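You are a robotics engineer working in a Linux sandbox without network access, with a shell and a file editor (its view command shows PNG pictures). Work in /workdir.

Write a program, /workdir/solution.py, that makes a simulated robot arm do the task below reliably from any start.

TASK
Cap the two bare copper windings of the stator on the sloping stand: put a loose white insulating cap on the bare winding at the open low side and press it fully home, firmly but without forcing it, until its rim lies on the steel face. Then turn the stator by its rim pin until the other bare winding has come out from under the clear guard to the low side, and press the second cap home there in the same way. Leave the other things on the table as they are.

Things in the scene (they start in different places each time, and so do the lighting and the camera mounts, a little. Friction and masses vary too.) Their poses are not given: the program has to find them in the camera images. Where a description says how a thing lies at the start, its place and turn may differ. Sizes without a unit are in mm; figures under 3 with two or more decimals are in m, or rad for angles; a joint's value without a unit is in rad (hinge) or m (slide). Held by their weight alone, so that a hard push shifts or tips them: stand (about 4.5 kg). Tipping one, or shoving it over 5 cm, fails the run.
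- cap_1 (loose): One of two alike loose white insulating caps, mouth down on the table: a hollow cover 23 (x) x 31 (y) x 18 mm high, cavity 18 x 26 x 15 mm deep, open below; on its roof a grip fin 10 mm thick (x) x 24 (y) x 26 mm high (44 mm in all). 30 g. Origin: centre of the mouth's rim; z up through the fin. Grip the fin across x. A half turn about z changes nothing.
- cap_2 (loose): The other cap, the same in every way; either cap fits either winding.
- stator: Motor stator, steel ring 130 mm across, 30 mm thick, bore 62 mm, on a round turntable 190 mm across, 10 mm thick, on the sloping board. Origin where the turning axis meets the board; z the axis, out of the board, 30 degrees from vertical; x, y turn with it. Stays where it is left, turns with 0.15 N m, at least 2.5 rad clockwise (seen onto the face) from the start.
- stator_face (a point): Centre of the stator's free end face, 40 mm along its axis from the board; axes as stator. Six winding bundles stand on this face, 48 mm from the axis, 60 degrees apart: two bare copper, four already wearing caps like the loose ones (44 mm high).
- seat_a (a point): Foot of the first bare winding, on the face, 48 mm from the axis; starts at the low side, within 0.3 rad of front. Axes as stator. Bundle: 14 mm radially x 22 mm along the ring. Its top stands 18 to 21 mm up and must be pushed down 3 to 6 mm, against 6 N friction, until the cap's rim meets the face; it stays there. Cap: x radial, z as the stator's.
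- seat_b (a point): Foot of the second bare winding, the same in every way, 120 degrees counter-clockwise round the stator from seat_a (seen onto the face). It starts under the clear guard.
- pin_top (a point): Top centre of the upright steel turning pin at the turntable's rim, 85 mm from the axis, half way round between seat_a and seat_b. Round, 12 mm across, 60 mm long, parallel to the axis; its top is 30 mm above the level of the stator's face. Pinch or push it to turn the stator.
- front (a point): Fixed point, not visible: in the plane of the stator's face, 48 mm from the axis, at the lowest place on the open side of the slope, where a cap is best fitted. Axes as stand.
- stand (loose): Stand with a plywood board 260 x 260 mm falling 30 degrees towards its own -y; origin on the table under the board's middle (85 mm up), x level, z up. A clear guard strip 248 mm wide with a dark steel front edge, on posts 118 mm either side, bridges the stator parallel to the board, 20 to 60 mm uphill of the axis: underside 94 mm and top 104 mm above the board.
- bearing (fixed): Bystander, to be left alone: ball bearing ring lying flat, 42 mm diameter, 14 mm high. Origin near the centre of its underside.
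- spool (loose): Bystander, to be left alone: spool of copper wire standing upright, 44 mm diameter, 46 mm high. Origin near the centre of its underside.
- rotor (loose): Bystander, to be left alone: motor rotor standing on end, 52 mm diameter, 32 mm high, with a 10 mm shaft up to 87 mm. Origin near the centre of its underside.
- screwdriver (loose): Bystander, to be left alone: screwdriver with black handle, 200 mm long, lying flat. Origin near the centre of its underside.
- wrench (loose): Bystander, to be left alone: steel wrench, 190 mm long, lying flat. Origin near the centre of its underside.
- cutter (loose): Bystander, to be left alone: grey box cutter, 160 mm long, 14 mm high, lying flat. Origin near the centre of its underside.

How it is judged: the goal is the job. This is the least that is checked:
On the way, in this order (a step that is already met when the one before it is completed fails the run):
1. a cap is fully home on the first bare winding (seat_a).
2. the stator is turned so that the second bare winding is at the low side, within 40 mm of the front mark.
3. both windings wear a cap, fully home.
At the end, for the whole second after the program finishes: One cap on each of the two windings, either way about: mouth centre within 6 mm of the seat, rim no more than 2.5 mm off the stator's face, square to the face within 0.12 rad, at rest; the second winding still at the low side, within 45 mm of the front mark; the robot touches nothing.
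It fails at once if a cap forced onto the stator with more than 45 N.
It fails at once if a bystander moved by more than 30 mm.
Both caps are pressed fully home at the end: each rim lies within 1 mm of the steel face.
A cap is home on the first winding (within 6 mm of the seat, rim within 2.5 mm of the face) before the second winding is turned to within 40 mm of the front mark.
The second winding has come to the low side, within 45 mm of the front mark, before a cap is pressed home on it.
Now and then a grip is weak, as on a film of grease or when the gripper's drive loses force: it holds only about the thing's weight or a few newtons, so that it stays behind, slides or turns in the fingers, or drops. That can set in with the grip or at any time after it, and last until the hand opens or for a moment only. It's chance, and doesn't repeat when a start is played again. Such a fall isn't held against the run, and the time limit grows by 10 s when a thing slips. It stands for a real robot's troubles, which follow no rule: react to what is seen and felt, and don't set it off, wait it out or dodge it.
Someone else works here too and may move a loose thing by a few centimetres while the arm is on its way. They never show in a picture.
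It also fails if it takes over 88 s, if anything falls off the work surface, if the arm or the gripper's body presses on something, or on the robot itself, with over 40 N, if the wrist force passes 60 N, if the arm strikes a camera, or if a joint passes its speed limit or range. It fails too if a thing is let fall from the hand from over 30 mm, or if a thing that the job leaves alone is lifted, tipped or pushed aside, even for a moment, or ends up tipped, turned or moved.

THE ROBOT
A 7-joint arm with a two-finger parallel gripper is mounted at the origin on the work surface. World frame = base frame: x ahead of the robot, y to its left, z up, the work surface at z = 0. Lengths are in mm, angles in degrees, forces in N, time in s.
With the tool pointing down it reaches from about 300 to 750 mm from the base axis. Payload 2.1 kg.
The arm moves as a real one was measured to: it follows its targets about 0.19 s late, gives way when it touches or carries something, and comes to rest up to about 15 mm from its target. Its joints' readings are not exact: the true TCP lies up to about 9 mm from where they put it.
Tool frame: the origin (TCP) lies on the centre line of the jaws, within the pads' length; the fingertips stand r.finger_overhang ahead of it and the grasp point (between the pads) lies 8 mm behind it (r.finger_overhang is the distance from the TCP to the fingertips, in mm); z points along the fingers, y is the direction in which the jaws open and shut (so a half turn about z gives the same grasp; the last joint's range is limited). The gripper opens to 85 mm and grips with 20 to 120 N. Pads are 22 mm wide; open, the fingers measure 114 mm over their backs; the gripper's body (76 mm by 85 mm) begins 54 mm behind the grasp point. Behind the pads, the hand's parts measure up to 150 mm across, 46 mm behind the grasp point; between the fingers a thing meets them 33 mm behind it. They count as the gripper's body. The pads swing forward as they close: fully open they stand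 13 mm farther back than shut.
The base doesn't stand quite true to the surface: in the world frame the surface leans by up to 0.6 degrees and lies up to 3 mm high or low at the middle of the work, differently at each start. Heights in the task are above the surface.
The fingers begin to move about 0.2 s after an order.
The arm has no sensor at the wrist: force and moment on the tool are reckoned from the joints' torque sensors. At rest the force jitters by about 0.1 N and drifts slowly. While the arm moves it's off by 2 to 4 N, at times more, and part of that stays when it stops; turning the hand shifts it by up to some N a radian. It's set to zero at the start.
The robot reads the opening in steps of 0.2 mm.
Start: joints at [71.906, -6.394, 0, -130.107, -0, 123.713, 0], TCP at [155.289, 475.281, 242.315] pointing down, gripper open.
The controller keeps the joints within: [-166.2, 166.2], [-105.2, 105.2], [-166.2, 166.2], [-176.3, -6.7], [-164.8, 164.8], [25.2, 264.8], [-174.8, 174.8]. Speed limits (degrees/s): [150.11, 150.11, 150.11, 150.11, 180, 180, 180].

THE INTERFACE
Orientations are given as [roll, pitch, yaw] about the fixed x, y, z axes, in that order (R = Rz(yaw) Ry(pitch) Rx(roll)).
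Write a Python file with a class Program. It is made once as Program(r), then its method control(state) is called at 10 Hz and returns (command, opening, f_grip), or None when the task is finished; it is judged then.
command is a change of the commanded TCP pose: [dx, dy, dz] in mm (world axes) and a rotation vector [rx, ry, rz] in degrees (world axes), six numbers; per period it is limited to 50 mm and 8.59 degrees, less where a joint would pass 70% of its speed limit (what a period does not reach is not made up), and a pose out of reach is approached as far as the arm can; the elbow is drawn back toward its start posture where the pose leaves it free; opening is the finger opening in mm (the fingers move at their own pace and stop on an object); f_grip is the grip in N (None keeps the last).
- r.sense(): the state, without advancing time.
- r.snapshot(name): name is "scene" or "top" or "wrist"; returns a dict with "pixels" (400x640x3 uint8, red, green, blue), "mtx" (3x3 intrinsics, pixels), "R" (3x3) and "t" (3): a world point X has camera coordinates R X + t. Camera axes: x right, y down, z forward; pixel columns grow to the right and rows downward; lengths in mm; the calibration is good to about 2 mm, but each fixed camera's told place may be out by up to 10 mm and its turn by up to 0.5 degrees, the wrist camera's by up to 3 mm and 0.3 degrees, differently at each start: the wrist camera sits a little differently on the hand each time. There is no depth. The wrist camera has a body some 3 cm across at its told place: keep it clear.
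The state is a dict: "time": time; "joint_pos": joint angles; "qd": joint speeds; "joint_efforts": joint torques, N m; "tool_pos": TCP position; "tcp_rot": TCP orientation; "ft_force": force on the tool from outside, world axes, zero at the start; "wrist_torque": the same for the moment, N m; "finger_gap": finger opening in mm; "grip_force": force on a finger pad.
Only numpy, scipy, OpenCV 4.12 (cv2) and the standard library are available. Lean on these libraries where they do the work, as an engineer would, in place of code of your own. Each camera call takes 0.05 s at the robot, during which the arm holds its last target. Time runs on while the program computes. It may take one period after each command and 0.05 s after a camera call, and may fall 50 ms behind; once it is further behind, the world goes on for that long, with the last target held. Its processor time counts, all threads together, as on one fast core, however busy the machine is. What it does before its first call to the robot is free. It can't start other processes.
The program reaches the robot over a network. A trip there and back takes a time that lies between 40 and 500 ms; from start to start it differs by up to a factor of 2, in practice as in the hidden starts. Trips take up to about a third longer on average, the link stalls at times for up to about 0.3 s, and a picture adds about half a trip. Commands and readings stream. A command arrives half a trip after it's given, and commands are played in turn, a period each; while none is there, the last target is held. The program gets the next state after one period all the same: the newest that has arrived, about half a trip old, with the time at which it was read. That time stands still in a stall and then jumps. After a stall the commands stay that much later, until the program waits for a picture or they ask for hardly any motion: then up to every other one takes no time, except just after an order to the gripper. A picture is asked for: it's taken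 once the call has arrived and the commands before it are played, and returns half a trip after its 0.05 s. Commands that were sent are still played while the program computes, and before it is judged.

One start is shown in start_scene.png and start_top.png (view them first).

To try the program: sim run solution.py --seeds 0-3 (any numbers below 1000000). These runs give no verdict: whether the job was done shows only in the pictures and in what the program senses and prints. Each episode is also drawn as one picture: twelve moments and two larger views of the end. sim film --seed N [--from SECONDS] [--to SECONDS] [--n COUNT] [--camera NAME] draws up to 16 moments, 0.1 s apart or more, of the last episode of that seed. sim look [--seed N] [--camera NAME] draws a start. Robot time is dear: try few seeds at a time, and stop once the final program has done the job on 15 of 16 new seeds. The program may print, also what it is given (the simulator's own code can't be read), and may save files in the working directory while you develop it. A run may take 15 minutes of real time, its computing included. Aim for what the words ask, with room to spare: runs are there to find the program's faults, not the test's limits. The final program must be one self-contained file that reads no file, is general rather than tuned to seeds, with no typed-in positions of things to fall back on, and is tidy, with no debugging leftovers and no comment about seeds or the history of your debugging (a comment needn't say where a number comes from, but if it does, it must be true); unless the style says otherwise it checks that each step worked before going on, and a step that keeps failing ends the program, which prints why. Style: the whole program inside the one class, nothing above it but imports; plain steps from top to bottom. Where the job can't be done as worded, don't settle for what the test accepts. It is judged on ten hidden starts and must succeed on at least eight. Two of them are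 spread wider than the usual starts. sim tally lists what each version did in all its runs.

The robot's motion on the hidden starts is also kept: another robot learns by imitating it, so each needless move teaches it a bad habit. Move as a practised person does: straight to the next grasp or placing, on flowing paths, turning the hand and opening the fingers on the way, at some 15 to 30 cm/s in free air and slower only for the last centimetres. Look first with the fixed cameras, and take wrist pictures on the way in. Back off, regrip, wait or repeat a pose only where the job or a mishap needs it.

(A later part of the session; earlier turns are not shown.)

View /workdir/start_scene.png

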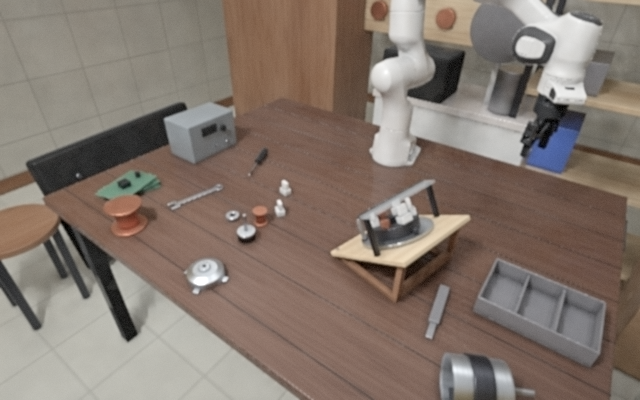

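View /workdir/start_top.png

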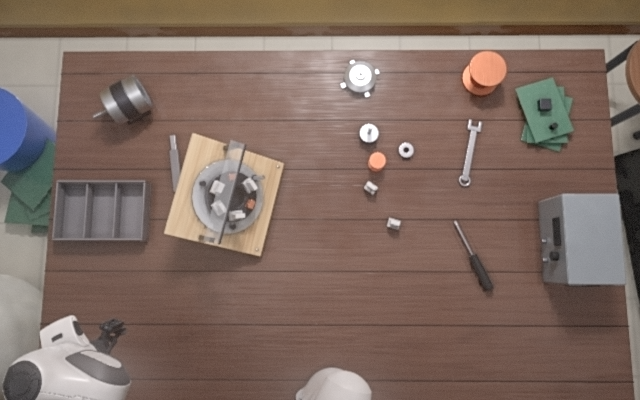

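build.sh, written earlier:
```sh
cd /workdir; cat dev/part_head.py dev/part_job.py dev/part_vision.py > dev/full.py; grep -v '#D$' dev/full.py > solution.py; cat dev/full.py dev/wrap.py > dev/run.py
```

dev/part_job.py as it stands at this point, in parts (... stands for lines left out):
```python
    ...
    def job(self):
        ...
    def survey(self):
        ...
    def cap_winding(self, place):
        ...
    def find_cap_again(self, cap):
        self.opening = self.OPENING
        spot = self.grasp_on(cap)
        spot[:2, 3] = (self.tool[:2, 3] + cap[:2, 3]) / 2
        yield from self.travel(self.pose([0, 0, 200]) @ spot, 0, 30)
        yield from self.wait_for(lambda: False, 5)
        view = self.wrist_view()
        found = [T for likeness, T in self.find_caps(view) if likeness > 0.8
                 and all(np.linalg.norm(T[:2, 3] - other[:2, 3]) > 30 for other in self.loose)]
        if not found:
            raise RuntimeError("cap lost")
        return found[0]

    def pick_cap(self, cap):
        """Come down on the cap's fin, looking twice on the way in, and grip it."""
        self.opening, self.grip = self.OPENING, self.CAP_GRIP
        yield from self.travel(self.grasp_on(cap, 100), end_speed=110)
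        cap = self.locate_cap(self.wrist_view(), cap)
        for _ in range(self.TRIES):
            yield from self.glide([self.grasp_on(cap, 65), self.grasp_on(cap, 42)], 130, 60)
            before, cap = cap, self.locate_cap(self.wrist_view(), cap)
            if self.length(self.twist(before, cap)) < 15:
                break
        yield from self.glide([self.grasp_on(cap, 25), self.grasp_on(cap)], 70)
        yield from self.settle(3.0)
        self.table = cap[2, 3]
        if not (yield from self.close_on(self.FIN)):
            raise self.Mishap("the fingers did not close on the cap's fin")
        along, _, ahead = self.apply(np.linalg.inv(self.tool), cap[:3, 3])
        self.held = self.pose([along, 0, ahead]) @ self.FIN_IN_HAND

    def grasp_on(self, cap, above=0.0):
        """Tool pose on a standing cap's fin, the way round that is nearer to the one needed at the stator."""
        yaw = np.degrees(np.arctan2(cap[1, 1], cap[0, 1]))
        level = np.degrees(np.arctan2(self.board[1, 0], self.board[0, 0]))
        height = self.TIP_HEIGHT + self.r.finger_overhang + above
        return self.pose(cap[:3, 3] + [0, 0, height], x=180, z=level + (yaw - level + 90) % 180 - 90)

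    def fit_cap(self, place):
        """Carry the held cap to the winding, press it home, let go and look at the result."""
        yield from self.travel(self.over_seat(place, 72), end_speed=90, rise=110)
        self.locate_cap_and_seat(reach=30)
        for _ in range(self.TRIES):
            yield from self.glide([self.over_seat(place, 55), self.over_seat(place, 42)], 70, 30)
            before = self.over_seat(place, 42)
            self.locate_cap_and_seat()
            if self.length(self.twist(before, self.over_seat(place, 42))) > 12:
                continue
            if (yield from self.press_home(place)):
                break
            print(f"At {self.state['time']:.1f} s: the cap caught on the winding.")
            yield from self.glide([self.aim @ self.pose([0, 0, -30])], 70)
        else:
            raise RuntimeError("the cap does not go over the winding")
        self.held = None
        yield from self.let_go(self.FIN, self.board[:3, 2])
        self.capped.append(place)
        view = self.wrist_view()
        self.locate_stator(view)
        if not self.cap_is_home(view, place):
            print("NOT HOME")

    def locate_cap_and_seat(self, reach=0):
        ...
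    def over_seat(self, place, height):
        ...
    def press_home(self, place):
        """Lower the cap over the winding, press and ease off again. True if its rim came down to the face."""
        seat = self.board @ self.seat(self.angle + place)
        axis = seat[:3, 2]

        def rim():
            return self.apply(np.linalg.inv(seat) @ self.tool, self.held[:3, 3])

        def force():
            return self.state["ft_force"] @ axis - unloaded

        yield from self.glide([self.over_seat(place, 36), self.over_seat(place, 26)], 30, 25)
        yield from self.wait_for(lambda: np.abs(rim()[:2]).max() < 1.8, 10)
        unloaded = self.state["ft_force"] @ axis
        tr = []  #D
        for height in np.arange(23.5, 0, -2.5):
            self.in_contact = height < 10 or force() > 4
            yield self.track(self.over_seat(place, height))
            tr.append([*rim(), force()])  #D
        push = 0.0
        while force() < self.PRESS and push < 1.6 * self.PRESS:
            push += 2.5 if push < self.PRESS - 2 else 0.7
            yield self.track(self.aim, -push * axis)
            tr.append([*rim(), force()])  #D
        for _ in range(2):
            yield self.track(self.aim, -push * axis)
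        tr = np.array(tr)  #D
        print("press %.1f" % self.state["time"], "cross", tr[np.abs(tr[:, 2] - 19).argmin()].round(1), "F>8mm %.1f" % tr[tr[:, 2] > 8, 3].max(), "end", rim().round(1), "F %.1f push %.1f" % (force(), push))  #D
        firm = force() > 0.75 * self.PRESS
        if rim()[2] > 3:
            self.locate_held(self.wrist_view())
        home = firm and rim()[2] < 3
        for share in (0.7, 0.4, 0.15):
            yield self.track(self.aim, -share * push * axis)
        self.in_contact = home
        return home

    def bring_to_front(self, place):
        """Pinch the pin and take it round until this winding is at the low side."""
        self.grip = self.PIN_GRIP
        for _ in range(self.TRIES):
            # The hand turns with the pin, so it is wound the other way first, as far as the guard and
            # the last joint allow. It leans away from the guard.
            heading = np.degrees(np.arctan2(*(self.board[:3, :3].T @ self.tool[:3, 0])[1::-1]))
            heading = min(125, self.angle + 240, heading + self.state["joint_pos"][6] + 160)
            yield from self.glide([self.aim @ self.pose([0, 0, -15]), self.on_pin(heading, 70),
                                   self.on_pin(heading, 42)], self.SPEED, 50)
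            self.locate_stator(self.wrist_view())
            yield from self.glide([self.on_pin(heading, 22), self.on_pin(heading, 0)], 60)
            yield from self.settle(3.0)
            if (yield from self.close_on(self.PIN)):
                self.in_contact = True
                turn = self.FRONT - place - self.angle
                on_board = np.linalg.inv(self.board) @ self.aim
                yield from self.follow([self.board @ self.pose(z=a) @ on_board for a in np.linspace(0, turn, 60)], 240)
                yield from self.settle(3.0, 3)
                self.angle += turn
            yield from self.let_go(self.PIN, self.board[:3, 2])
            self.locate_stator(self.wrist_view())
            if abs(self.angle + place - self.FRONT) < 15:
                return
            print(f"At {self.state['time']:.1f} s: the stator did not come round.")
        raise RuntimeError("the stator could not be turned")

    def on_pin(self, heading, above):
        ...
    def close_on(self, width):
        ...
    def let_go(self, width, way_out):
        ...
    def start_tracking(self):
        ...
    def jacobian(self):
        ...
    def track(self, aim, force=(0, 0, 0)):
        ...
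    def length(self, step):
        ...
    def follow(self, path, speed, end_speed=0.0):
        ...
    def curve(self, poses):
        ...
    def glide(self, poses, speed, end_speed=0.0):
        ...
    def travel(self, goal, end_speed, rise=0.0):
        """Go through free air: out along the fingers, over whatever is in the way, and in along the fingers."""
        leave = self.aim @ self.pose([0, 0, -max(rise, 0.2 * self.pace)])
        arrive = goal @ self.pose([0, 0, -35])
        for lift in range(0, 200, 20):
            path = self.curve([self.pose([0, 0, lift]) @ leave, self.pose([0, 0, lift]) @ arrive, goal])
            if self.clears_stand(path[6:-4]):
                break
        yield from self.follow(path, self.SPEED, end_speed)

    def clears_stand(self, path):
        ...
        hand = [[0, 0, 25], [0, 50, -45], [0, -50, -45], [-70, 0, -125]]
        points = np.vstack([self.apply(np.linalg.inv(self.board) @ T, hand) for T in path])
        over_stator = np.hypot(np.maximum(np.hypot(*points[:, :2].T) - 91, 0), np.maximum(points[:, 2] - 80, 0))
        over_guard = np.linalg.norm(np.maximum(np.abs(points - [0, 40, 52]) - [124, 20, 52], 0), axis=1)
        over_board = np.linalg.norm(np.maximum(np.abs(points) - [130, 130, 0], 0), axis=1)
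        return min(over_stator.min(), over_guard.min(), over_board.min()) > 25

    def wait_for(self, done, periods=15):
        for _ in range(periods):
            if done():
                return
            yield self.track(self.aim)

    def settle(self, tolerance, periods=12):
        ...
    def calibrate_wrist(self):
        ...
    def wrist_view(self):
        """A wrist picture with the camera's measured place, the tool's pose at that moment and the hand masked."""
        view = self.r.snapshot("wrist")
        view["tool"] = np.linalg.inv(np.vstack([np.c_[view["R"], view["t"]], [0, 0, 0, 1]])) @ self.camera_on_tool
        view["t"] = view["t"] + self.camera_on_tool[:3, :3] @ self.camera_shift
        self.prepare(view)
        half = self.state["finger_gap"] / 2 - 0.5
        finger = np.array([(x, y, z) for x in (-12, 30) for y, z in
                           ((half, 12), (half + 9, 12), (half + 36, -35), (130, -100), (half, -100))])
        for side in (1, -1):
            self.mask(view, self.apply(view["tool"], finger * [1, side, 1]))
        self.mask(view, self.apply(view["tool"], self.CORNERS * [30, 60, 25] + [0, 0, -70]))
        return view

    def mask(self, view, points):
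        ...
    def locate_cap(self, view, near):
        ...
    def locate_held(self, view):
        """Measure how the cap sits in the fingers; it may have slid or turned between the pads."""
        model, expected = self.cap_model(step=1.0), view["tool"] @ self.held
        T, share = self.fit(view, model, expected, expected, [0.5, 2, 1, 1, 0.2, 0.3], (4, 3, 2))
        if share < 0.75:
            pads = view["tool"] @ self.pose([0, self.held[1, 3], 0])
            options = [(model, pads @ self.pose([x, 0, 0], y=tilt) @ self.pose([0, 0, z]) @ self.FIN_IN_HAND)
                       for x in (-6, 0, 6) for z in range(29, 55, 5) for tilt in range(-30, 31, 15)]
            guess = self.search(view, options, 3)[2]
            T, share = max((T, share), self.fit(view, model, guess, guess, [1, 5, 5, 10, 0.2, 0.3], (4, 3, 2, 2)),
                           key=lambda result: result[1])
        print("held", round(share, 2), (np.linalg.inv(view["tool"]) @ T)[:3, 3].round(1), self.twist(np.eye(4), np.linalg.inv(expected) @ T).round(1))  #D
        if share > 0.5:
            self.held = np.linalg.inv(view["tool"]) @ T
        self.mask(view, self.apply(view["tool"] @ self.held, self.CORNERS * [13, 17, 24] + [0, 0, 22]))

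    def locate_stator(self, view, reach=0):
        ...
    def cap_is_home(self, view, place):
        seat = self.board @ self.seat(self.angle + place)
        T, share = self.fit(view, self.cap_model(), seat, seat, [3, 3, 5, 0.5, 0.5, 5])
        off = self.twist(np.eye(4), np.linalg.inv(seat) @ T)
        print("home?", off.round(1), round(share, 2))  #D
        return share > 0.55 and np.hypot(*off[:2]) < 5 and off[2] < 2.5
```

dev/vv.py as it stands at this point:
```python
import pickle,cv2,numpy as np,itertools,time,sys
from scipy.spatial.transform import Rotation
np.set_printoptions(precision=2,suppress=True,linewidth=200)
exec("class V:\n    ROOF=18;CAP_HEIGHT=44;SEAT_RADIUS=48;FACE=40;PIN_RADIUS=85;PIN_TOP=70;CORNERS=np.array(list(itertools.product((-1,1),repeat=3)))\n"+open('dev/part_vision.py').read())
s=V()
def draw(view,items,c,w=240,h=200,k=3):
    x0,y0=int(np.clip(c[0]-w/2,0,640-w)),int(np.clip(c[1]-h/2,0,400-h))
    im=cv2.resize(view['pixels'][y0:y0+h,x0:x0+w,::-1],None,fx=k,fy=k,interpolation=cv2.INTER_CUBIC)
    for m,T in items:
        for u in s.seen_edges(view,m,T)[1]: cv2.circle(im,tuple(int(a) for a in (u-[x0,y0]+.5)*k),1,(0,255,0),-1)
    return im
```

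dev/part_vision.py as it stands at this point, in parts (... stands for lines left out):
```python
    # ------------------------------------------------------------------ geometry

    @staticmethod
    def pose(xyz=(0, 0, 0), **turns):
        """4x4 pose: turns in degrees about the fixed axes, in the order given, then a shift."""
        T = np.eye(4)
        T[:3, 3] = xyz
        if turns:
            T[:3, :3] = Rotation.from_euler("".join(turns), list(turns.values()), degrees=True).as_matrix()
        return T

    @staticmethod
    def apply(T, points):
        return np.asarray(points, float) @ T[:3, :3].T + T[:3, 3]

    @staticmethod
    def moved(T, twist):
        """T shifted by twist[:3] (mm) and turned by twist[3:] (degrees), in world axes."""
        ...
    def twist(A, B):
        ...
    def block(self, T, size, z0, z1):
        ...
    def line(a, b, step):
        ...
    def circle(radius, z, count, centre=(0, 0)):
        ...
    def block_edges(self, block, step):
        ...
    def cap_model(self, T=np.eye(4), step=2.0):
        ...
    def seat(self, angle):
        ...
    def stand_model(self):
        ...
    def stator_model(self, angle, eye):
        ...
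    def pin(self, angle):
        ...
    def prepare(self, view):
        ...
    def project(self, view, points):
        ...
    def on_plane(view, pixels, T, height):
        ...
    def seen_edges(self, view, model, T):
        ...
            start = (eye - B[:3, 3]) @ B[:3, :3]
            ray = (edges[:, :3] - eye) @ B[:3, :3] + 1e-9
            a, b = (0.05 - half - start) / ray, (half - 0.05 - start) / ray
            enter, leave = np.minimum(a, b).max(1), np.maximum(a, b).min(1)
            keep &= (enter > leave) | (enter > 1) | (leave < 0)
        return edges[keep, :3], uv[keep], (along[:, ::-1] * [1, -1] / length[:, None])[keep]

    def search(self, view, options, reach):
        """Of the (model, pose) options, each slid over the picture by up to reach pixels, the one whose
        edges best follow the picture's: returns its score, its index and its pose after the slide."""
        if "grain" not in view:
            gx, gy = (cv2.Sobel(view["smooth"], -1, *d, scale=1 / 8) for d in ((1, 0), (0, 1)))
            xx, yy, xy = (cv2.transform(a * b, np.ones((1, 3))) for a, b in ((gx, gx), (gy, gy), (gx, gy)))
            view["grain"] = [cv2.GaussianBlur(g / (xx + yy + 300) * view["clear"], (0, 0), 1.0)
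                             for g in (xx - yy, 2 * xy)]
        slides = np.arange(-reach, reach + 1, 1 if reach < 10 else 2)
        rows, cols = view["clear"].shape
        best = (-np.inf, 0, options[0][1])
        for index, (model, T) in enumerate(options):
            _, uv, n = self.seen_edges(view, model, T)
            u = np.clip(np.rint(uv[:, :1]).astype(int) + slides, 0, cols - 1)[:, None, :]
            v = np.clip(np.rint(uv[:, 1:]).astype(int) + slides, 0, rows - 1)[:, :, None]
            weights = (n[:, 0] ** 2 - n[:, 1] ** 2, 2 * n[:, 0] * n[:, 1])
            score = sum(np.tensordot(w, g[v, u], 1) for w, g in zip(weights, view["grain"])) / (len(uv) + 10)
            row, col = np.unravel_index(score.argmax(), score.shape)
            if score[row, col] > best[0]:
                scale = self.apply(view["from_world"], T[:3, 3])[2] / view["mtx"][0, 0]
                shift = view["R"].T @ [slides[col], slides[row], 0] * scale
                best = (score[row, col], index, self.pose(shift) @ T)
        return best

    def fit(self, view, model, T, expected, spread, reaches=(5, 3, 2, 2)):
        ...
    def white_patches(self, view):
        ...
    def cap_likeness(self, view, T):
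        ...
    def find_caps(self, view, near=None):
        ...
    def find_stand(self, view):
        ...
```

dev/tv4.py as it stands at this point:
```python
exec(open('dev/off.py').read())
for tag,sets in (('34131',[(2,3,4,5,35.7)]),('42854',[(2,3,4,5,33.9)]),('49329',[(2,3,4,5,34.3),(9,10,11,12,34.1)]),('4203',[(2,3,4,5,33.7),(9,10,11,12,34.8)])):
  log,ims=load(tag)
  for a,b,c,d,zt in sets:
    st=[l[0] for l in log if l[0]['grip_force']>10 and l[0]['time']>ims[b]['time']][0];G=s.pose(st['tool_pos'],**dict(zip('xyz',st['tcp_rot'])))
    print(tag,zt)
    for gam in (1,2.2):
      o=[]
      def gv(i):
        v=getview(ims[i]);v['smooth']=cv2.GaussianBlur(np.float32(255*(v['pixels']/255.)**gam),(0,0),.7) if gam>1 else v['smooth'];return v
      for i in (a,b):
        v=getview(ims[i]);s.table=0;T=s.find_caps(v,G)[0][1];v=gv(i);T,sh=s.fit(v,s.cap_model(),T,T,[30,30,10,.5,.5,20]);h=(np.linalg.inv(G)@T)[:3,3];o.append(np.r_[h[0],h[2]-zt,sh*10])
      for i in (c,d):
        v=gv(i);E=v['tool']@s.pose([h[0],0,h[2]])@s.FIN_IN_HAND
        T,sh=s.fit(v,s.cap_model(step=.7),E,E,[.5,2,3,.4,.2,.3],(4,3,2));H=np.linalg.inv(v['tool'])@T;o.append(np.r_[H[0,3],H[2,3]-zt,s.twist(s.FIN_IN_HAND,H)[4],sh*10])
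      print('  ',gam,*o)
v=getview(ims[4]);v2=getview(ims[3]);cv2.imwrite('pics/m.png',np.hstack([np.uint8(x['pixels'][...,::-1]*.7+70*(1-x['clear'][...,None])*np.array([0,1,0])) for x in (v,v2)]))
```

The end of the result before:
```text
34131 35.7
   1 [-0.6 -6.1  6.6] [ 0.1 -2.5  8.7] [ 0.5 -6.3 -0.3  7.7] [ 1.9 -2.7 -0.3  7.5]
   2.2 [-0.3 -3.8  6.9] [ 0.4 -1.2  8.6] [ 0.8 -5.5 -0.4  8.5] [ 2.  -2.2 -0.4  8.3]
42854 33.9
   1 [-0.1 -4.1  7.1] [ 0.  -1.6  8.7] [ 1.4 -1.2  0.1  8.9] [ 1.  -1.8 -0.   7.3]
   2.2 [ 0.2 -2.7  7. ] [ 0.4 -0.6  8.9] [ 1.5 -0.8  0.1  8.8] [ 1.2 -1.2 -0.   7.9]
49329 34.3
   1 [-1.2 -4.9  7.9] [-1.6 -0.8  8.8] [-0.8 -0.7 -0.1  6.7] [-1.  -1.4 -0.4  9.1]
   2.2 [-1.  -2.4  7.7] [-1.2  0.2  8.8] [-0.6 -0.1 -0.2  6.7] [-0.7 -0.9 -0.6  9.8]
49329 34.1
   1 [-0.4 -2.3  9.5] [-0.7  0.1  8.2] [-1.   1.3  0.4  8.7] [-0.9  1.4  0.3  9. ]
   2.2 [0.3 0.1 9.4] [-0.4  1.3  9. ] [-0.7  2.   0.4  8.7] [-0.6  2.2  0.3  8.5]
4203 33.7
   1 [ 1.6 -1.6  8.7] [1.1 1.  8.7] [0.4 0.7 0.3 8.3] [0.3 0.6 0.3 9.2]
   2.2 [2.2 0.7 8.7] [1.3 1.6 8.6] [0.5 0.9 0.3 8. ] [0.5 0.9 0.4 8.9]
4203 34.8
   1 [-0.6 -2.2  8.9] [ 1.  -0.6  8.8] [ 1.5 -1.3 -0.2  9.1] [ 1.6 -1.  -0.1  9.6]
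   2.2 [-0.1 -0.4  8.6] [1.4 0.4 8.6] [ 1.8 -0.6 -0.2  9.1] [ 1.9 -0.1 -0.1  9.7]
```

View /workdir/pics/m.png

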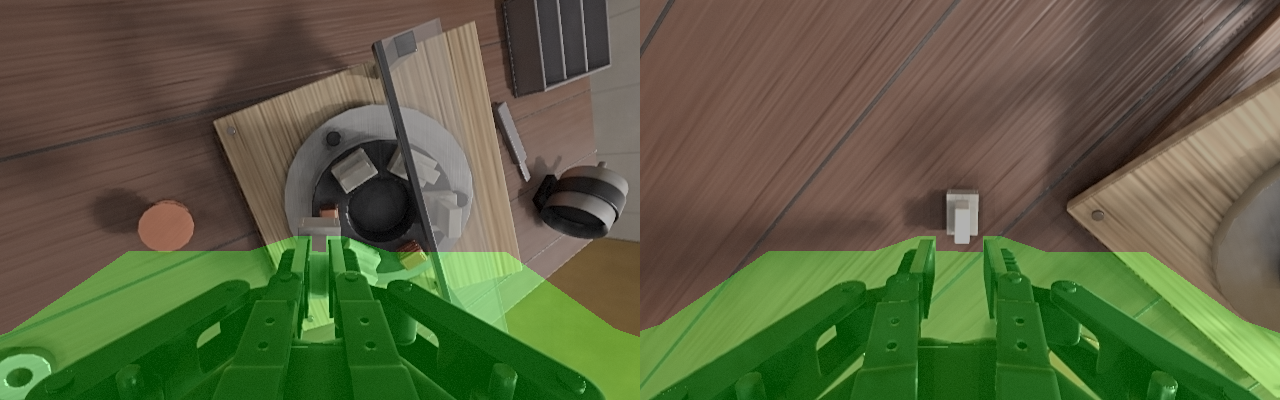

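```bash
cd /workdir; sed -i 's/self.CORNERS \* \[30, 60, 25\] + \[0, 0, -70\]/self.CORNERS * [19, 60, 10] + [0, 0, -82]/' dev/part_job.py; sh dev/build.sh; python3 dev/tv4.py
```

View /workdir/pics/m.png

```text
34131 35.7
   1 [-0.6 -6.1  6.6] [ 0.1 -2.5  8.7] [ 1.3 -4.4 -0.3  7.2] [ 1.8 -3.  -0.4  7. ]
   2.2 [-0.3 -3.8  6.9] [ 0.4 -1.2  8.6] [ 1.6 -3.4 -0.4  7.9] [ 2.7 -0.2 -0.5  7.1]
42854 33.9
   1 [-0.1 -4.1  7.1] [ 0.  -1.6  8.7] [1.8 0.1 0.  9. ] [ 1.6 -0.2 -0.   7.8]
   2.2 [ 0.2 -2.7  7. ] [ 0.4 -0.6  8.9] [1.9 0.3 0.  9.1] [ 1.7  0.1 -0.1  8.3]
49329 34.3
   1 [-1.2 -4.9  7.9] [-1.6 -0.8  8.8] [-0.5  0.2 -0.1  7.2] [-0.4  0.4 -0.1  6.8]
   2.2 [-1.  -2.4  7.7] [-1.2  0.2  8.8] [-0.3  0.6 -0.3  7. ] [-0.2  0.8 -0.4  6.4]
49329 34.1
   1 [-0.4 -2.3  9.5] [-0.7  0.1  8.2] [-0.7  2.2  0.3  8.8] [-0.6  2.5  0.3  8.4]
   2.2 [0.3 0.1 9.4] [-0.4  1.3  9. ] [-0.6  2.2  0.4  8.8] [-0.5  2.6  0.3  8.6]
4203 33.7
   1 [ 1.6 -1.6  8.7] [1.1 1.  8.7] [0.2 0.2 0.2 7.8] [0.2 0.4 0.2 8.6]
   2.2 [2.2 0.7 8.7] [1.3 1.6 8.6] [1.5 4.  0.1 7.4] [0.4 0.9 0.2 8.2]
4203 34.8
   1 [-0.6 -2.2  8.9] [ 1.  -0.6  8.8] [ 1.8 -0.5 -0.2  8.4] [ 1.6 -0.9 -0.2  8.9]
   2.2 [-0.1 -0.4  8.6] [1.4 0.4 8.6] [ 2.9  2.6 -0.4  9.3] [ 2.8  2.4 -0.3  9.3]
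```

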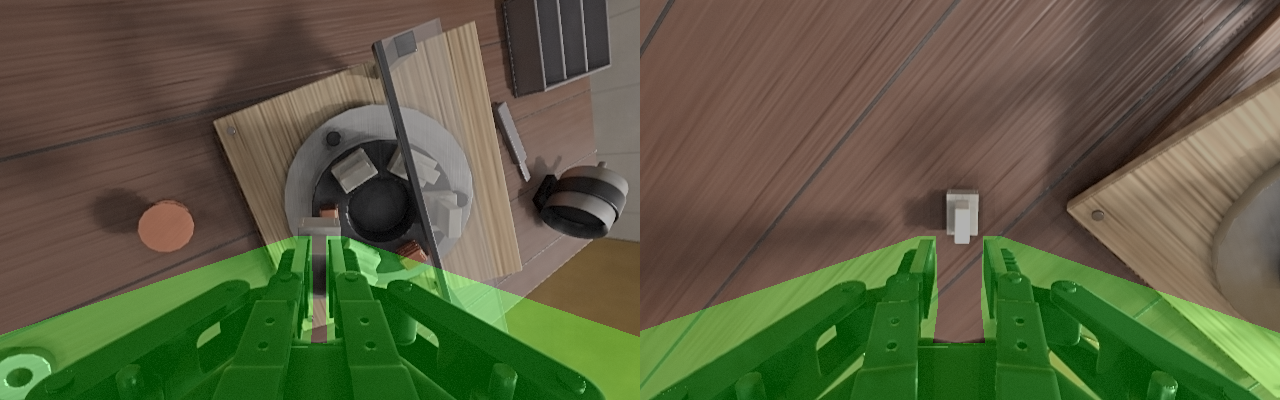

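```bash
cd /workdir; python3 - <<'E'
s=open('dev/part_job.py').read()
a=s.index("        model, expected = self.cap_model(step=1.0)");b=s.index('        print("held"')
s=s[:a]+'''        model, expected = self.cap_model(step=1.0), view["tool"] @ self.held
        T, share = self.fit(view, model, expected, expected, [0.5, 2, 0.4, 0.4, 0.2, 0.3], (4, 3, 2))
        if share < 0.7 or np.linalg.norm(self.twist(expected, T)[:3]) > 1.8:
            pads = view["tool"] @ self.pose([0, T[:3, 3] @ view["tool"][:3, 1] - view["tool"][:3, 3] @ view["tool"][:3, 1], 0])
            options = [(model, pads @ self.pose(y=tilt) @ self.pose([0, 0, z]) @ self.FIN_IN_HAND)
                       for z in range(29, 54, 4) for tilt in range(-30, 31, 6)]
            guess = self.search(view, options, 8, sideways=False)[2]
            slipped, its_share = self.fit(view, model, guess, guess, [0.5, 5, 5, 5, 0.2, 0.3], (3, 2, 2))
            if its_share > share + 0.1:
                T, share = slipped, its_share
'''+s[b:]
s=s.replace('''view["tool"] @ self.pose([0, T[:3, 3] @ view["tool"][:3, 1] - view["tool"][:3, 3] @ view["tool"][:3, 1], 0])''','''view["tool"] @ self.pose([0, self.held[1, 3], 0])''')
s=s.replace("if rim()[2] > 3:","if rim()[2] > 8:").replace("firm and rim()[2] < 3","firm and rim()[2] < 8").replace("off[2] < 2.5","off[2] < 5")
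s=s.replace("turn = self.FRONT - place - self.angle\n","turn = self.FRONT - place - self.angle\n").replace("np.linspace(0, turn, 60)], 240)","np.linspace(0, turn - 4, 60)], 240)")
a=s.index("    def pick_cap");b=s.index("    def fit_cap")
s=s[:a]+'''    def pick_cap(self, cap):
        """Come down on the cap's fin, looking twice on the way in, and grip it."""
        self.opening, self.grip = self.OPENING, self.CAP_GRIP
        # Of the two ways round, take the one that needs least turning, now and on the way to the stator.
        bearing = self.heading(cap[:3, 3])
        wanted = (self.heading(self.aim[:3, 0]) + 2 * self.heading(self.board[:3, 0])) / 3
        grasp = self.grasp_on(cap, np.clip(wanted, bearing - 55, bearing + 55))
        yield from self.travel(self.raised(grasp, 100), end_speed=110)
        for look in range(self.TRIES):
            cap = self.locate_cap(self.wrist_view(), cap)
            before, grasp = grasp, self.grasp_on(cap, self.heading(grasp[:3, 0]))
            if look > 0 and self.length(self.twist(before, grasp)) < 15:
                break
            yield from self.glide([self.raised(grasp, 65), self.raised(grasp, 42)], 130, 60)
        yield from self.glide([self.raised(grasp, 25), grasp], 70)
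        yield from self.settle(3.0)
        self.table = cap[2, 3]
        if not (yield from self.close_on(self.FIN)):
            raise self.Mishap("the fingers did not close on the cap's fin")
        along, _, ahead = self.apply(np.linalg.inv(self.tool), cap[:3, 3])
        self.held = self.pose([along, 0, ahead]) @ self.FIN_IN_HAND

    def grasp_on(self, cap, near):
        """Tool pose on a standing cap's fin, the way round that is nearer to this heading."""
        heading = near + (self.heading(cap[:3, 1]) - near + 90) % 180 - 90
        return self.pose(cap[:3, 3] + [0, 0, self.TIP_HEIGHT + self.r.finger_overhang], x=180, z=heading)

'''+s[b:]
s=s.replace("spot = self.grasp_on(cap)","spot = self.grasp_on(cap, self.heading(self.aim[:3, 0]))")
s=s.replace("np.degrees(np.arctan2(*(self.board[:3, :3].T @ self.tool[:3, 0])[1::-1]))","self.heading(self.board[:3, :3].T @ self.tool[:3, 0])")
s=s.replace("self.aim @ self.pose([0, 0, -30])","self.raised(self.aim, 30)").replace("self.aim @ self.pose([0, 0, -15])","self.raised(self.aim, 15)").replace("rise=110","rise=105")
a=s.index("        leave = self.aim @");b=s.index("    def wait_for")
s=s[:a]+'''        leave = [self.raised(self.aim, h) for h in ((rise / 2, rise) if rise else (0.2 * self.pace,))]
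        room = min(35, self.room_round_stand([self.aim, goal]) - 2)
        for lift in range(0, 200, 20):
            lifted = [self.pose([0, 0, lift]) @ T for T in (leave[-1], self.raised(goal, 35))]
            path = self.curve(leave[:-1] + lifted + [goal])
            if self.room_round_stand(path) > room:
                break
        yield from self.follow(path, self.SPEED, end_speed)

    def room_round_stand(self, path):
        """The least distance from fingers, held cap and wrist camera to the stator, the guard and the board."""
        hand = [[0, 0, 11 if self.held is None else 35], [0, 50, -45], [0, -50, -45], [-70, 0, -120]]
        points = np.vstack([self.apply(np.linalg.inv(self.board) @ T, hand) for T in path])
        to_stator = np.hypot(np.maximum(np.hypot(*points[:, :2].T) - 91, 0), np.maximum(points[:, 2] - 80, 0))
        to_guard = np.linalg.norm(np.maximum(np.abs(points - [0, 40, 52]) - [124, 20, 52], 0), axis=1)
        to_board = np.linalg.norm(np.maximum(np.abs(points) - [130, 130, 0], 0), axis=1)
        return min(to_stator.min(), to_guard.min(), to_board.min())

'''+s[b:]
open('dev/part_job.py','w').write(s)
s=open('dev/part_vision.py').read()
s=s.replace("    @staticmethod\n    def apply",'''    def raised(self, tool, distance):
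        """The tool pose drawn back along its fingers."""
        return tool @ self.pose([0, 0, -distance])

    @staticmethod
    def heading(vector):
        return np.degrees(np.arctan2(vector[1], vector[0]))

    @staticmethod
    def apply''')
s=s.replace("def search(self, view, options, reach):","def search(self, view, options, reach, sideways=True):")
s=s.replace("        slides = np.arange(-reach, reach + 1, 1 if reach < 10 else 2)\n","        down = np.arange(-reach, reach + 1, 1 if reach < 10 else 2)\n        right = down if sideways else np.array([0])\n")
s=s.replace("+ slides, 0, cols","+ right, 0, cols").replace("+ slides, 0, rows","+ down, 0, rows").replace("[slides[col], slides[row], 0]","[right[col], down[row], 0]")
open('dev/part_vision.py','w').write(s)
E
sh dev/build.sh; cat > dev/tv5.py <<'E'
exec(open('dev/off.py').read())
import io,contextlib,time
for tag,sets in (('34131',[(4,5,1.5,34.5)]),('42854',[(4,5,1.4,33.)]),('49329',[(4,5,-.8,33.8),(11,12,-1.4,34.1)]),('4203',[(4,5,.4,33.7),(11,12,1.5,34)])):
  log,ims=load(tag)
  for c,d,x,z in sets:
    for i in (c,d):
      o=[];H=s.pose([x,0,z])@s.FIN_IN_HAND
      for dx,dz,ti in ((0,0,0),(1.5,0,0),(0,-5,0),(0,-12,0),(0,-4,10),(0,-4,-20)):
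        v=getview(ims[i]);s.held=s.pose([dx,0,dz],y=ti)@H;t=time.process_time()
        with contextlib.redirect_stdout(io.StringIO()): s.locate_held(v)
        o.append(s.twist(H,s.held)[[0,2,4]])
      print(tag,i,*o,'%.2f'%(time.process_time()-t))
E
python3 dev/tv5.py
```

```text
34131 4 [ 0.9 -0.1 -0.6] [ 0.9 -0.1 -0.5] [-0.9 -5.  -0.1] [ 0.4 -0.6 -1.2] [ 0.4 -0.6 -1.2] [ 0.4 -0.6 -1.2] 0.04
34131 5 [ 1.6  4.3 -2.6] [ 1.6  4.3 -2.6] [ 1.6  4.3 -2.6] [ 1.6  4.3 -2.6] [ 1.6  4.3 -2.6] [ 1.6  4.3 -2.6] 0.05
42854 4 [0.1 0.2 0.2] [0.2 0.2 0.2] [0.6 1.3 0.1] [0.6 1.3 0.1] [0.6 1.3 0.1] [0.6 1.3 0.1] 0.05
42854 5 [-0.1  0.1  0. ] [-0.1  0.1  0.1] [ 0.4  1.2 -0.1] [ 0.4  1.2 -0.1] [ 0.4  1.2 -0.1] [ 0.4  1.2 -0.1] 0.05
49329 4 [-0.1  0.2 -2.2] [-0.1  0.2 -2.2] [-1.5 -5.  -0.5] [-0.1  0.2 -2.2] [-0.1  0.2 -2.2] [-0.1  0.2 -2.2] 0.04
49329 5 [ 0.1  0.6 -2.2] [ 0.1  0.6 -2.2] [-1.5 -5.  -0.6] [ 0.1  0.6 -2.2] [ 0.1  0.6 -2.2] [ 0.1  0.6 -2.2] 0.04
49329 11 [-0.   0.1  0.3] [-0.   0.1  0.3] [0.7 1.8 0.7] [0.7 1.8 0.7] [ 5.7 -4.3  9.6] [0.7 1.8 0.7] 0.04
49329 12 [-0.   0.   0.1] [-0.   0.1  0.2] [0.8 2.2 0.5] [0.8 2.2 0.5] [ 5.7 -4.3  9.6] [0.8 2.2 0.5] 0.04
4203 4 [-0.3  0.   0.2] [-0.3  0.   0.2] [-2.  -4.8  0.6] [1.1 3.8 0.4] [ 5.4 -4.6  9.5] [1.1 3.8 0.4] 0.04
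4203 5 [-0.3  0.   0.2] [-0.3  0.   0.2] [-0.4 -0.6  0.5] [-0.4 -0.6  0.5] [-0.4 -0.6  0.5] [-0.4 -0.6  0.5] 0.05
4203 11 [ 0.2 -0.  -0.2] [ 0.2 -0.  -0.2] [-1.5 -4.9  0.2] [-0.  -0.5 -0.2] [ 6.2 -4.9  9.6] [-0.  -0.5 -0.2] 0.04
4203 12 [ 0.1 -0.  -0.2] [ 0.2 -0.  -0.2] [-1.5 -4.9  0.3] [-0.1 -0.6 -0.2] [-0.1 -0.6 -0.2] [-0.1 -0.6 -0.2] 0.04
```

```bash
cd /workdir; python3 - <<'E'
s=open('dev/part_job.py').read()
a=s.index("        model, expected = self.cap_model(step=1.0)");b=s.index('        print("held"')
s=s[:a]+'''        edges, blocks = model = self.cap_model(step=1.0)
        expected = view["tool"] @ self.held
        T, share = self.fit(view, model, expected, expected, [0.5, 2, 0.4, 0.4, 0.2, 0.3], (4, 3, 2))
        # A slip shows in the edges that run from pad to pad; the short ones on the fin tell most.
        fin_edges, _ = self.cap_model(step=0.4)
        cross = np.vstack([edges[edges[:, 2] < 20], fin_edges[fin_edges[:, 2] > 20]])
        cross = cross[np.abs(cross[:, 3]) > 0.9], blocks
        _, share = self.fit(view, cross, T, T, [0.01] * 6, (2,))
        if share < 0.9:
            pads = view["tool"] @ self.pose([0, self.held[1, 3], 0])
            options = [(cross, pads @ self.pose(y=tilt) @ self.pose([0, 0, z]) @ self.FIN_IN_HAND)
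                       for z in range(29, 54, 3) for tilt in range(-30, 31, 5)]
            guess = self.search(view, options, 8, sideways=False)[2]
            slipped, _ = self.fit(view, model, guess, guess, [0.5, 5, 3, 3, 0.2, 0.3], (2, 2))
            _, its_share = self.fit(view, cross, slipped, slipped, [0.01] * 6, (2,))
            if its_share > share + 0.15 and np.abs(self.twist(T, slipped)).max() > 3:
                T, share = slipped, its_share
'''+s[b:]
open('dev/part_job.py','w').write(s)
E
sh dev/build.sh; python3 dev/tv5.py;  sed 's/with contextlib.redirect_stdout(io.StringIO()): //; s/in ((0,0,0).*/in ((0,0,0),):/' dev/tv5.py > /tmp/a.py; python3 /tmp/a.py | grep held
```

```text
34131 4 [ 0.9 -0.1 -0.6] [ 0.9 -0.1 -0.5] [ 1.6  3.3 -2. ] [ 1.6  3.3 -2. ] [ 1.6  3.3 -2. ] [ 1.6  3.3 -2. ] 0.05
34131 5 [ 1.7  4.3 -2.4] [ 1.7  4.3 -2.4] [ 1.7  4.3 -2.4] [ 1.7  4.3 -2.4] [ 1.7  4.3 -2.4] [ 1.7  4.3 -2.4] 0.05
42854 4 [0.1 0.2 0.2] [0.2 0.2 0.2] [0.6 1.4 0.1] [0.6 1.4 0.1] [0.6 1.4 0.1] [0.6 1.4 0.1] 0.05
42854 5 [-0.1  0.1  0. ] [-0.1  0.1  0.1] [0.3 1.  0. ] [0.3 1.  0. ] [0.3 1.  0. ] [0.3 1.  0. ] 0.05
49329 4 [ 0.9  3.5 -3. ] [ 0.9  3.5 -3. ] [-1.5 -5.  -0.5] [ 0.9  3.5 -3. ] [ 0.9  3.5 -3. ] [ 0.9  3.5 -3. ] 0.05
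49329 5 [ 1.3  4.8 -3.1] [ 1.3  4.8 -3.1] [ 1.3  4.8 -3.1] [ 1.3  4.8 -3.1] [ 1.3  4.8 -3.1] [ 1.3  4.8 -3.1] 0.05
49329 11 [-0.   0.1  0.3] [1.5 0.  0. ] [ 0. -5.  0.] [ 2.2  7.7 -3.3] [ 5.7 -4.3  9.6] [ 2.2  7.7 -3.3] 0.05
49329 12 [1.4 4.1 0. ] [1.4 4.1 0. ] [1.4 4.1 0. ] [1.4 4.1 0. ] [1.4 4.1 0. ] [1.4 4.1 0. ] 0.05
4203 4 [-0.3  0.   0.2] [-0.3  0.   0.2] [-2.  -4.8  0.6] [0.1 1.1 0.2] [ 5.4 -4.6  9.5] [0.1 1.1 0.2] 0.05
4203 5 [-0.3  0.   0.2] [-0.3  0.   0.2] [-1.9 -4.8  0.7] [ 3.9 11.9 -0.1] [ 3.9 11.9 -0.1] [ 3.9 11.9 -0.1] 0.05
4203 11 [ 1.8  5.  -1.2] [ 1.8  5.  -1.2] [ 1.8  5.  -1.2] [ 1.8  5.  -1.2] [ 1.8  5.  -1.2] [ 1.8  5.  -1.2] 0.05
4203 12 [ 0.1 -0.  -0.2] [ 0.2 -0.  -0.2] [-1.5 -4.9  0.3] [ 1.2  3.6 -1. ] [ 1.2  3.6 -1. ] [ 1.2  3.6 -1. ] 0.05
held 0.63 [ 2.4  0.  34.4] [ 0.   0.9  0.1 -0.6  0.  -0. ]
held 1.0 [ 3.2  0.1 38.8] [ 0.1  1.7 -4.3 -2.4  0.   0. ]
held 0.91 [ 1.5  0.1 33.2] [ 0.1  0.1 -0.2  0.2 -0.   0. ]
held 0.77 [ 1.3  0.1 33.1] [ 0.1 -0.1 -0.1  0.   0.   0. ]
held 0.77 [ 0.1 -0.2 37.3] [-0.2  0.9 -3.5 -3.  -0.  -0. ]
held 0.94 [ 0.5 -0.1 38.6] [-0.1  1.3 -4.8 -3.1 -0.  -0. ]
held 0.61 [-1.4 -0.1 34.2] [-0.1 -0.  -0.1  0.3 -0.  -0. ]
held 0.95 [-0.  -0.1 38.2] [-0.1  1.4 -4.1  0.   0.  -0. ]
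held 0.76 [ 0.1 -0.  33.7] [-0.  -0.3 -0.   0.2 -0.   0. ]
held 0.77 [ 0.1 -0.  33.7] [-0.  -0.3 -0.   0.2 -0.   0. ]
held 0.99 [ 3.3 -0.2 39. ] [-0.2  1.8 -5.  -1.2 -0.   0.1]
held 0.78 [ 1.6  0.1 34. ] [ 0.1  0.1  0.  -0.2  0.   0. ]
```

```bash
cd /workdir; python3 - <<'E'
s=open('dev/part_job.py').read()
a=s.index("        edges, blocks = model = self.cap_model(step=1.0)");b=s.index('        print("held"')
s=s[:a]+'''        model, expected = self.cap_model(step=1.0), view["tool"] @ self.held
        T, share = self.fit(view, model, expected, expected, [0.5, 2, 0.4, 0.4, 0.2, 0.3], (4, 3, 2))
        pads = view["tool"] @ self.pose([0, self.held[1, 3], 0])
        options = [(model, pads @ self.pose(y=tilt) @ self.pose([0, 0, z]) @ self.FIN_IN_HAND)
                   for z in range(29, 54, 4) for tilt in range(-30, 31, 6)]
        guess = self.search(view, options, 8, sideways=False)[2]
        slipped, its_share = self.fit(view, model, guess, guess, [0.5, 5, 5, 5, 0.2, 0.3], (3, 2, 2))
        if its_share > share + 0.04 and np.abs(self.twist(T, slipped)).max() > 5.5:
            T, share = slipped, its_share
'''+s[b:]
open('dev/part_job.py','w').write(s)
E
sh dev/build.sh; python3 dev/tv5.py; sim run dev/run.py --seeds 12,14,8,5 2>&1 | cut -c1-170
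```

```text
34131 4 [ 0.9 -0.1 -0.6] [ 0.9 -0.1 -0.5] [-0.9 -5.  -0.1] [ 0.4 -0.6 -1.2] [ 0.4 -0.6 -1.2] [ 0.4 -0.6 -1.2] 0.04
34131 5 [ 1.  -0.1 -0.5] [ 0.9 -0.1 -0.4] [ 1.6  4.3 -2.6] [ 1.6  4.3 -2.6] [ 1.6  4.3 -2.6] [ 1.6  4.3 -2.6] 0.04
42854 4 [0.1 0.2 0.2] [0.2 0.2 0.2] [-1.7 -4.9  0.2] [0.6 1.3 0.1] [0.6 1.3 0.1] [0.6 1.3 0.1] 0.05
42854 5 [-0.1  0.1  0. ] [-0.1  0.1  0.1] [-1.8 -4.9  0.1] [ 0.4  1.2 -0.1] [ 0.4  1.2 -0.1] [ 0.4  1.2 -0.1] 0.05
49329 4 [0.1 0.1 0.1] [0.1 0.2 0.1] [-1.5 -5.  -0.5] [-0.1  0.2 -2.2] [-0.1  0.2 -2.2] [-0.1  0.2 -2.2] 0.04
49329 5 [0.2 0.2 0.1] [0.1 0.2 0. ] [-1.5 -5.  -0.6] [ 0.1  0.6 -2.2] [ 0.1  0.6 -2.2] [ 0.1  0.6 -2.2] 0.04
49329 11 [-0.   0.1  0.3] [-0.   0.1  0.3] [0.7 1.8 0.7] [0.7 1.8 0.7] [0.7 1.8 0.7] [0.7 1.8 0.7] 0.04
49329 12 [-0.   0.   0.1] [-0.   0.1  0.2] [0.8 2.2 0.5] [0.8 2.2 0.5] [ 5.7 -4.3  9.6] [0.8 2.2 0.5] 0.05
4203 4 [-0.3  0.   0.2] [-0.3  0.   0.2] [1.1 3.8 0.4] [1.1 3.8 0.4] [1.1 3.8 0.4] [1.1 3.8 0.4] 0.04
4203 5 [-0.3  0.   0.2] [-0.3  0.   0.2] [-1.9 -4.8  0.7] [-0.4 -0.6  0.5] [-0.4 -0.6  0.5] [-0.4 -0.6  0.5] 0.04
4203 11 [ 0.2 -0.  -0.2] [ 0.2 -0.  -0.2] [-1.5 -4.9  0.2] [-0.  -0.5 -0.2] [-0.  -0.5 -0.2] [-0.  -0.5 -0.2] 0.05
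4203 12 [ 0.1 -0.  -0.2] [ 0.2 -0.  -0.2] [-1.5 -4.9  0.3] [-0.1 -0.6 -0.2] [-0.1 -0.6 -0.2] [-0.1 -0.6 -0.2] 0.04
seed 12: ran (30.91 s, 0.25 s of it while the program computed)
  peaks (forces smoothed over 0.04 s; joint_speed as a share of its limit): {'wrist_N': 21.15, 'joint_speed': 0.47}
  printed:
    calib [ 0.3 -0.2 -4. ] 0.93
    cap 3.5 0.95 0.67 [  2.6 -20.7   8.4  -0.3  -0.5  -2.2]
    cap 4.1 0.97 0.89 [-0.3  0.8 -3.8  0.2  0.1  0.3]
    held 0.87 [ 1.2  0.1 32.7] [ 0.1  1.6  0.1 -0.3 -0.   0.1]
    stator 7.6 0.76 [  3.  -17.7  -5.2  -1.1  -0.2  -0.1] -97.4 0.6
    held 0.87 [ 0.9 -0.1 32.6] [-0.2 -0.2  0.  -0.4 -0.   0. ]
    stator 8.2 0.79 [-0.3  0.9  0.6 -0.1 -0.1 -0. ] -97.2 0.2
    press 10.7 cross [ 1.1  0.2 20.   0.6] F>8mm 5.6 end [ 0.6 -0.2  3. ] F 19.5 push 15.0
    stator 11.7 0.77 [-0.2  0.9  0.3 -0.   0.   0.1] -96.9 0.3
    home? [ 2.1  1.3  1.5  0.4 -0.1  0.1] 0.72
    stator 14.1 0.79 [ 0.7 -1.8 -2.7 -0.1 -0.  -0.2] -96.8 0.1
    stator 19.5 0.74 [-0.9  2.1  4.6  0.  -0.  -0.1] -207.9 2.1
    cap 21.2 0.8 0.92 [  1.  -17.6   3.1  -0.3  -0.2  -8.3]
    cap 21.9 0.87 0.78 [-0.2  0.8 -1.8 -0.1 -0.2  0.7]
    held 0.89 [ 1.   0.1 43.2] [ 0.1  2.3 -8.3  1.8  0.   0. ]
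    stator 25.3 0.71 [ 0.8 -1.8 -2.8  0.2  0.   0.1] -208.3 -0.4
    held 0.84 [ 0.9  0.1 43.2] [-0.  -0.2  0.  -0.2  0.   0. ]
    stator 25.8 0.73 [-0.3  0.2  0.6 -0.1 -0.1 -0. ] -208.5 -0.1
    press 28.4 cross [ 0.5  0.  17.9  0.1] F>8mm 1.0 end [ 0.6 -1.4 -4.3] F 18.1 push 15.7
    stator 29.5 0.67 [-0.2  0.8 -0.  -0.1 -0.   0. ] -208.0 0.5
    home? [ 2.2 -0.7  0.5  0.4 -0.1  0.2] 0.74
    Both caps are home.
    tag 34131
seed 14: ran (24.0 s, 0.14 s of it while the program computed)
  peaks (forces smoothed over 0.04 s; joint_speed as a share of its limit): {'wrist_N': 21.34, 'joint_speed': 0.42}
  printed:
    calib [ 2.3 -1.2 -2.8] 0.95
    cap 3.5 0.8 0.69 [ -2.1 -19.1   3.3  -0.3  -0.1   3.3]
    cap 4.1 0.85 0.89 [-0.3  0.6 -2.1 -0.1 -0.2  1.2]
    held 0.77 [-0.   0.  32.1] [ 0.   1.5  0.  -0.2 -0.   0.1]
    stator 7.4 0.79 [  3.5 -18.7  -7.   -1.1  -0.   -0.2] -89.1 0.9
    held 0.67 [ 0.   0.  32.1] [-0.   0.1  0.  -0.2  0.   0. ]
    stator 8.0 0.82 [-0.3  0.9  0.1 -0.1 -0.   0. ] -89.0 0.1
    press 10.5 cross [ 0.4 -0.5 20.3  0. ] F>8mm 5.4 end [0.7 0.7 4.4] F 21.6 push 15.0
    stator 11.6 0.76 [-0.1  0.3  0.9 -0.  -0.1  0. ] -88.7 0.3
    home? [ 2.2  0.6  1.7 -0.3  0.1  0.3] 0.71
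    stator 13.8 0.78 [ 1.  -0.4 -2.6 -0.4 -0.  -0.1] -88.7 0.0
    stator 18.8 0.62 [-1.   2.2  2.3 -0.5  0.  -0.2] -210.3 -0.3
    At 21.1 s: no cap stands where one was expected.
    Stopped: cap lost
    tag 42854
seed 8: ran (30.26 s, 0.19 s of it while the program computed)
  peaks (forces smoothed over 0.04 s; joint_speed as a share of its limit): {'wrist_N': 21.61, 'joint_speed': 0.4}; upsets: ['cap_1 was moved 16 mm at 3.6 s']
  printed:
    calib [ 2.   0.6 -2.7] 0.93
    cap 3.3 0.96 0.9 [ 2.   0.4  1.6 -0.1 -0.3 -3. ]
    cap 4.1 0.95 0.85 [-0.1  1.  -1.8  0.1  0.  -0.3]
    held 0.86 [-2.1 -0.1 33.1] [-0.1 -0.1 -0.1  0.3 -0.  -0. ]
    stator 7.0 0.8 [ 1.1 -2.4 -7.  -0.7  0.6  0.3] -82.3 -0.3
    held 0.9 [-2.  -0.1 33.2] [ 0.   0.1 -0.1  0.2 -0.   0. ]
    stator 7.5 0.78 [-0.4  0.1  0.3 -0.1 -0.1  0.1] -82.4 -0.1
    press 10.1 cross [ 0.1 -0.4 20.   0.9] F>8mm 1.3 end [0.1 0.1 1.6] F 21.6 push 15.0
    stator 11.2 0.78 [ 0.4  0.3  1.1  0.  -0.2 -0. ] -82.3 0.1
    home? [ 2.2  0.4  1.4  0.2 -0.2 -0.1] 0.84
    stator 13.4 0.79 [ 1.3 -0.8 -2.4 -0.3  0.2  0.2] -82.0 0.3
    stator 18.8 0.74 [-1.8  2.3  3.1 -0.   0.4 -0.4] -208.2 1.8
    cap 20.5 0.97 0.94 [11.6  9.6  0.3 -0.1 -0.1 -4.8]
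    cap 21.1 0.95 0.96 [ 0.3  1.8 -1.4 -0.  -0.1  0.3]
    held 0.65 [ 1.9 -0.  35.2] [-0.   1.3 -0.2  0.1  0.   0. ]
    stator 24.2 0.78 [ 0.6 -1.8 -1.9  0.3 -0.2  0.2] -209.1 -0.9
    held 0.64 [ 2.  -0.1 35.4] [-0.   0.1 -0.2  0.1 -0.   0. ]
    stator 24.7 0.75 [-0.1  0.4  0.4  0.4 -0.3 -0.1] -209.2 -0.1
    press 27.4 cross [ 0.9 -0.1 20.4 -0.5] F>8mm 1.0 end [0.5 0.2 1.1] F 21.4 push 16.4
    stator 28.7 0.75 [-0.1  0.1  0.9 -0.4 -0.2  0.1] -208.7 0.5
    home? [ 2.3  0.7  0.1  0.1  0.  -0.3] 0.83
    Both caps are home.
    tag 9037
seed 5: ran (32.67 s, 0.17 s of it while the program computed)
  peaks (forces smoothed over 0.04 s; joint_speed as a share of its limit): {'wrist_N': 20.48, 'joint_speed': 0.46}
  printed:
    calib [-0.9 -1.3 -0.4] 0.95
    cap 3.3 0.96 0.95 [ 3.3 -6.1  0.5 -0.2 -0.3 -7.4]
    cap 4.1 0.95 0.95 [-0.4  0.4 -1.3 -0.2 -0.   0. ]
    held 0.9 [-2.8  0.  34. ] [ 0.  -1.1 -0.1 -0.4 -0.   0. ]
    stator 8.3 0.81 [ 1.9 -7.  -2.7 -0.   0.1  0.5] -105.7 0.3
    held 0.89 [-2.9  0.1 34.1] [ 0.1 -0.1 -0.1 -0.2 -0.  -0. ]
    stator 8.9 0.78 [-0.3  0.5  0.1 -0.1 -0.1  0. ] -105.7 0.0
    press 11.5 cross [ 0.5 -0.1 18.1 -0.7] F>8mm -0.3 end [-0.9  0.5  1.9] F 19.6 push 15.7
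    stator 12.7 0.76 [-0.   0.4  0.1 -0.1 -0.  -0.1] -105.3 0.3
    home? [ 2.   1.8  0.3 -0.   0.1  0.2] 0.71
    stator 15.2 0.83 [ 0.1 -2.4 -2.1  0.1  0.3  0. ] -105.3 0.1
    stator 20.5 0.8 [-0.8  2.9  3.1 -0.1 -0.1  0.2] -210.1 -0.1
    cap 22.4 0.97 0.83 [ 0.8 -8.5  0.2 -0.5 -0.2  4.9]
    cap 23.0 0.95 0.94 [-0.   0.5 -1.9  0.1 -0.1  0.5]
    held 0.8 [-3.7 -0.1 33.8] [-0.1 -0.9 -0.1 -0.1  0.   0. ]
    stator 26.7 0.76 [ 0.9 -1.5 -1.8  0.2 -0.  -0.2] -210.3 -0.2
    held 0.8 [-3.6 -0.  33.8] [ 0.1  0.1 -0.1 -0.2  0.  -0. ]
    stator 27.3 0.77 [-0.3  0.5  0.5 -0.1 -0.2 -0. ] -210.1 0.2
    press 30.0 cross [ 1.3  0.7 18.1  0.7] F>8mm 0.7 end [ 0.5  0.3 -1.8] F 18.6 push 16.4
    stator 31.2 0.69 [ 0.   0.2  0.4 -0.  -0.1 -0. ] -210.0 0.1
    home? [ 2.1  1.4  0.2  0.2 -0.1 -0.4] 0.79
    Both caps are home.
    tag 15921
seed 5 drawn, picture: /workdir/pics/film_29_5.png
seed 8 drawn, picture: /workdir/pics/film_29_8.png
seed 12 drawn, picture: /workdir/pics/film_29_12.png
seed 14 drawn, picture: /workdir/pics/film_29_14.png
4 run
```

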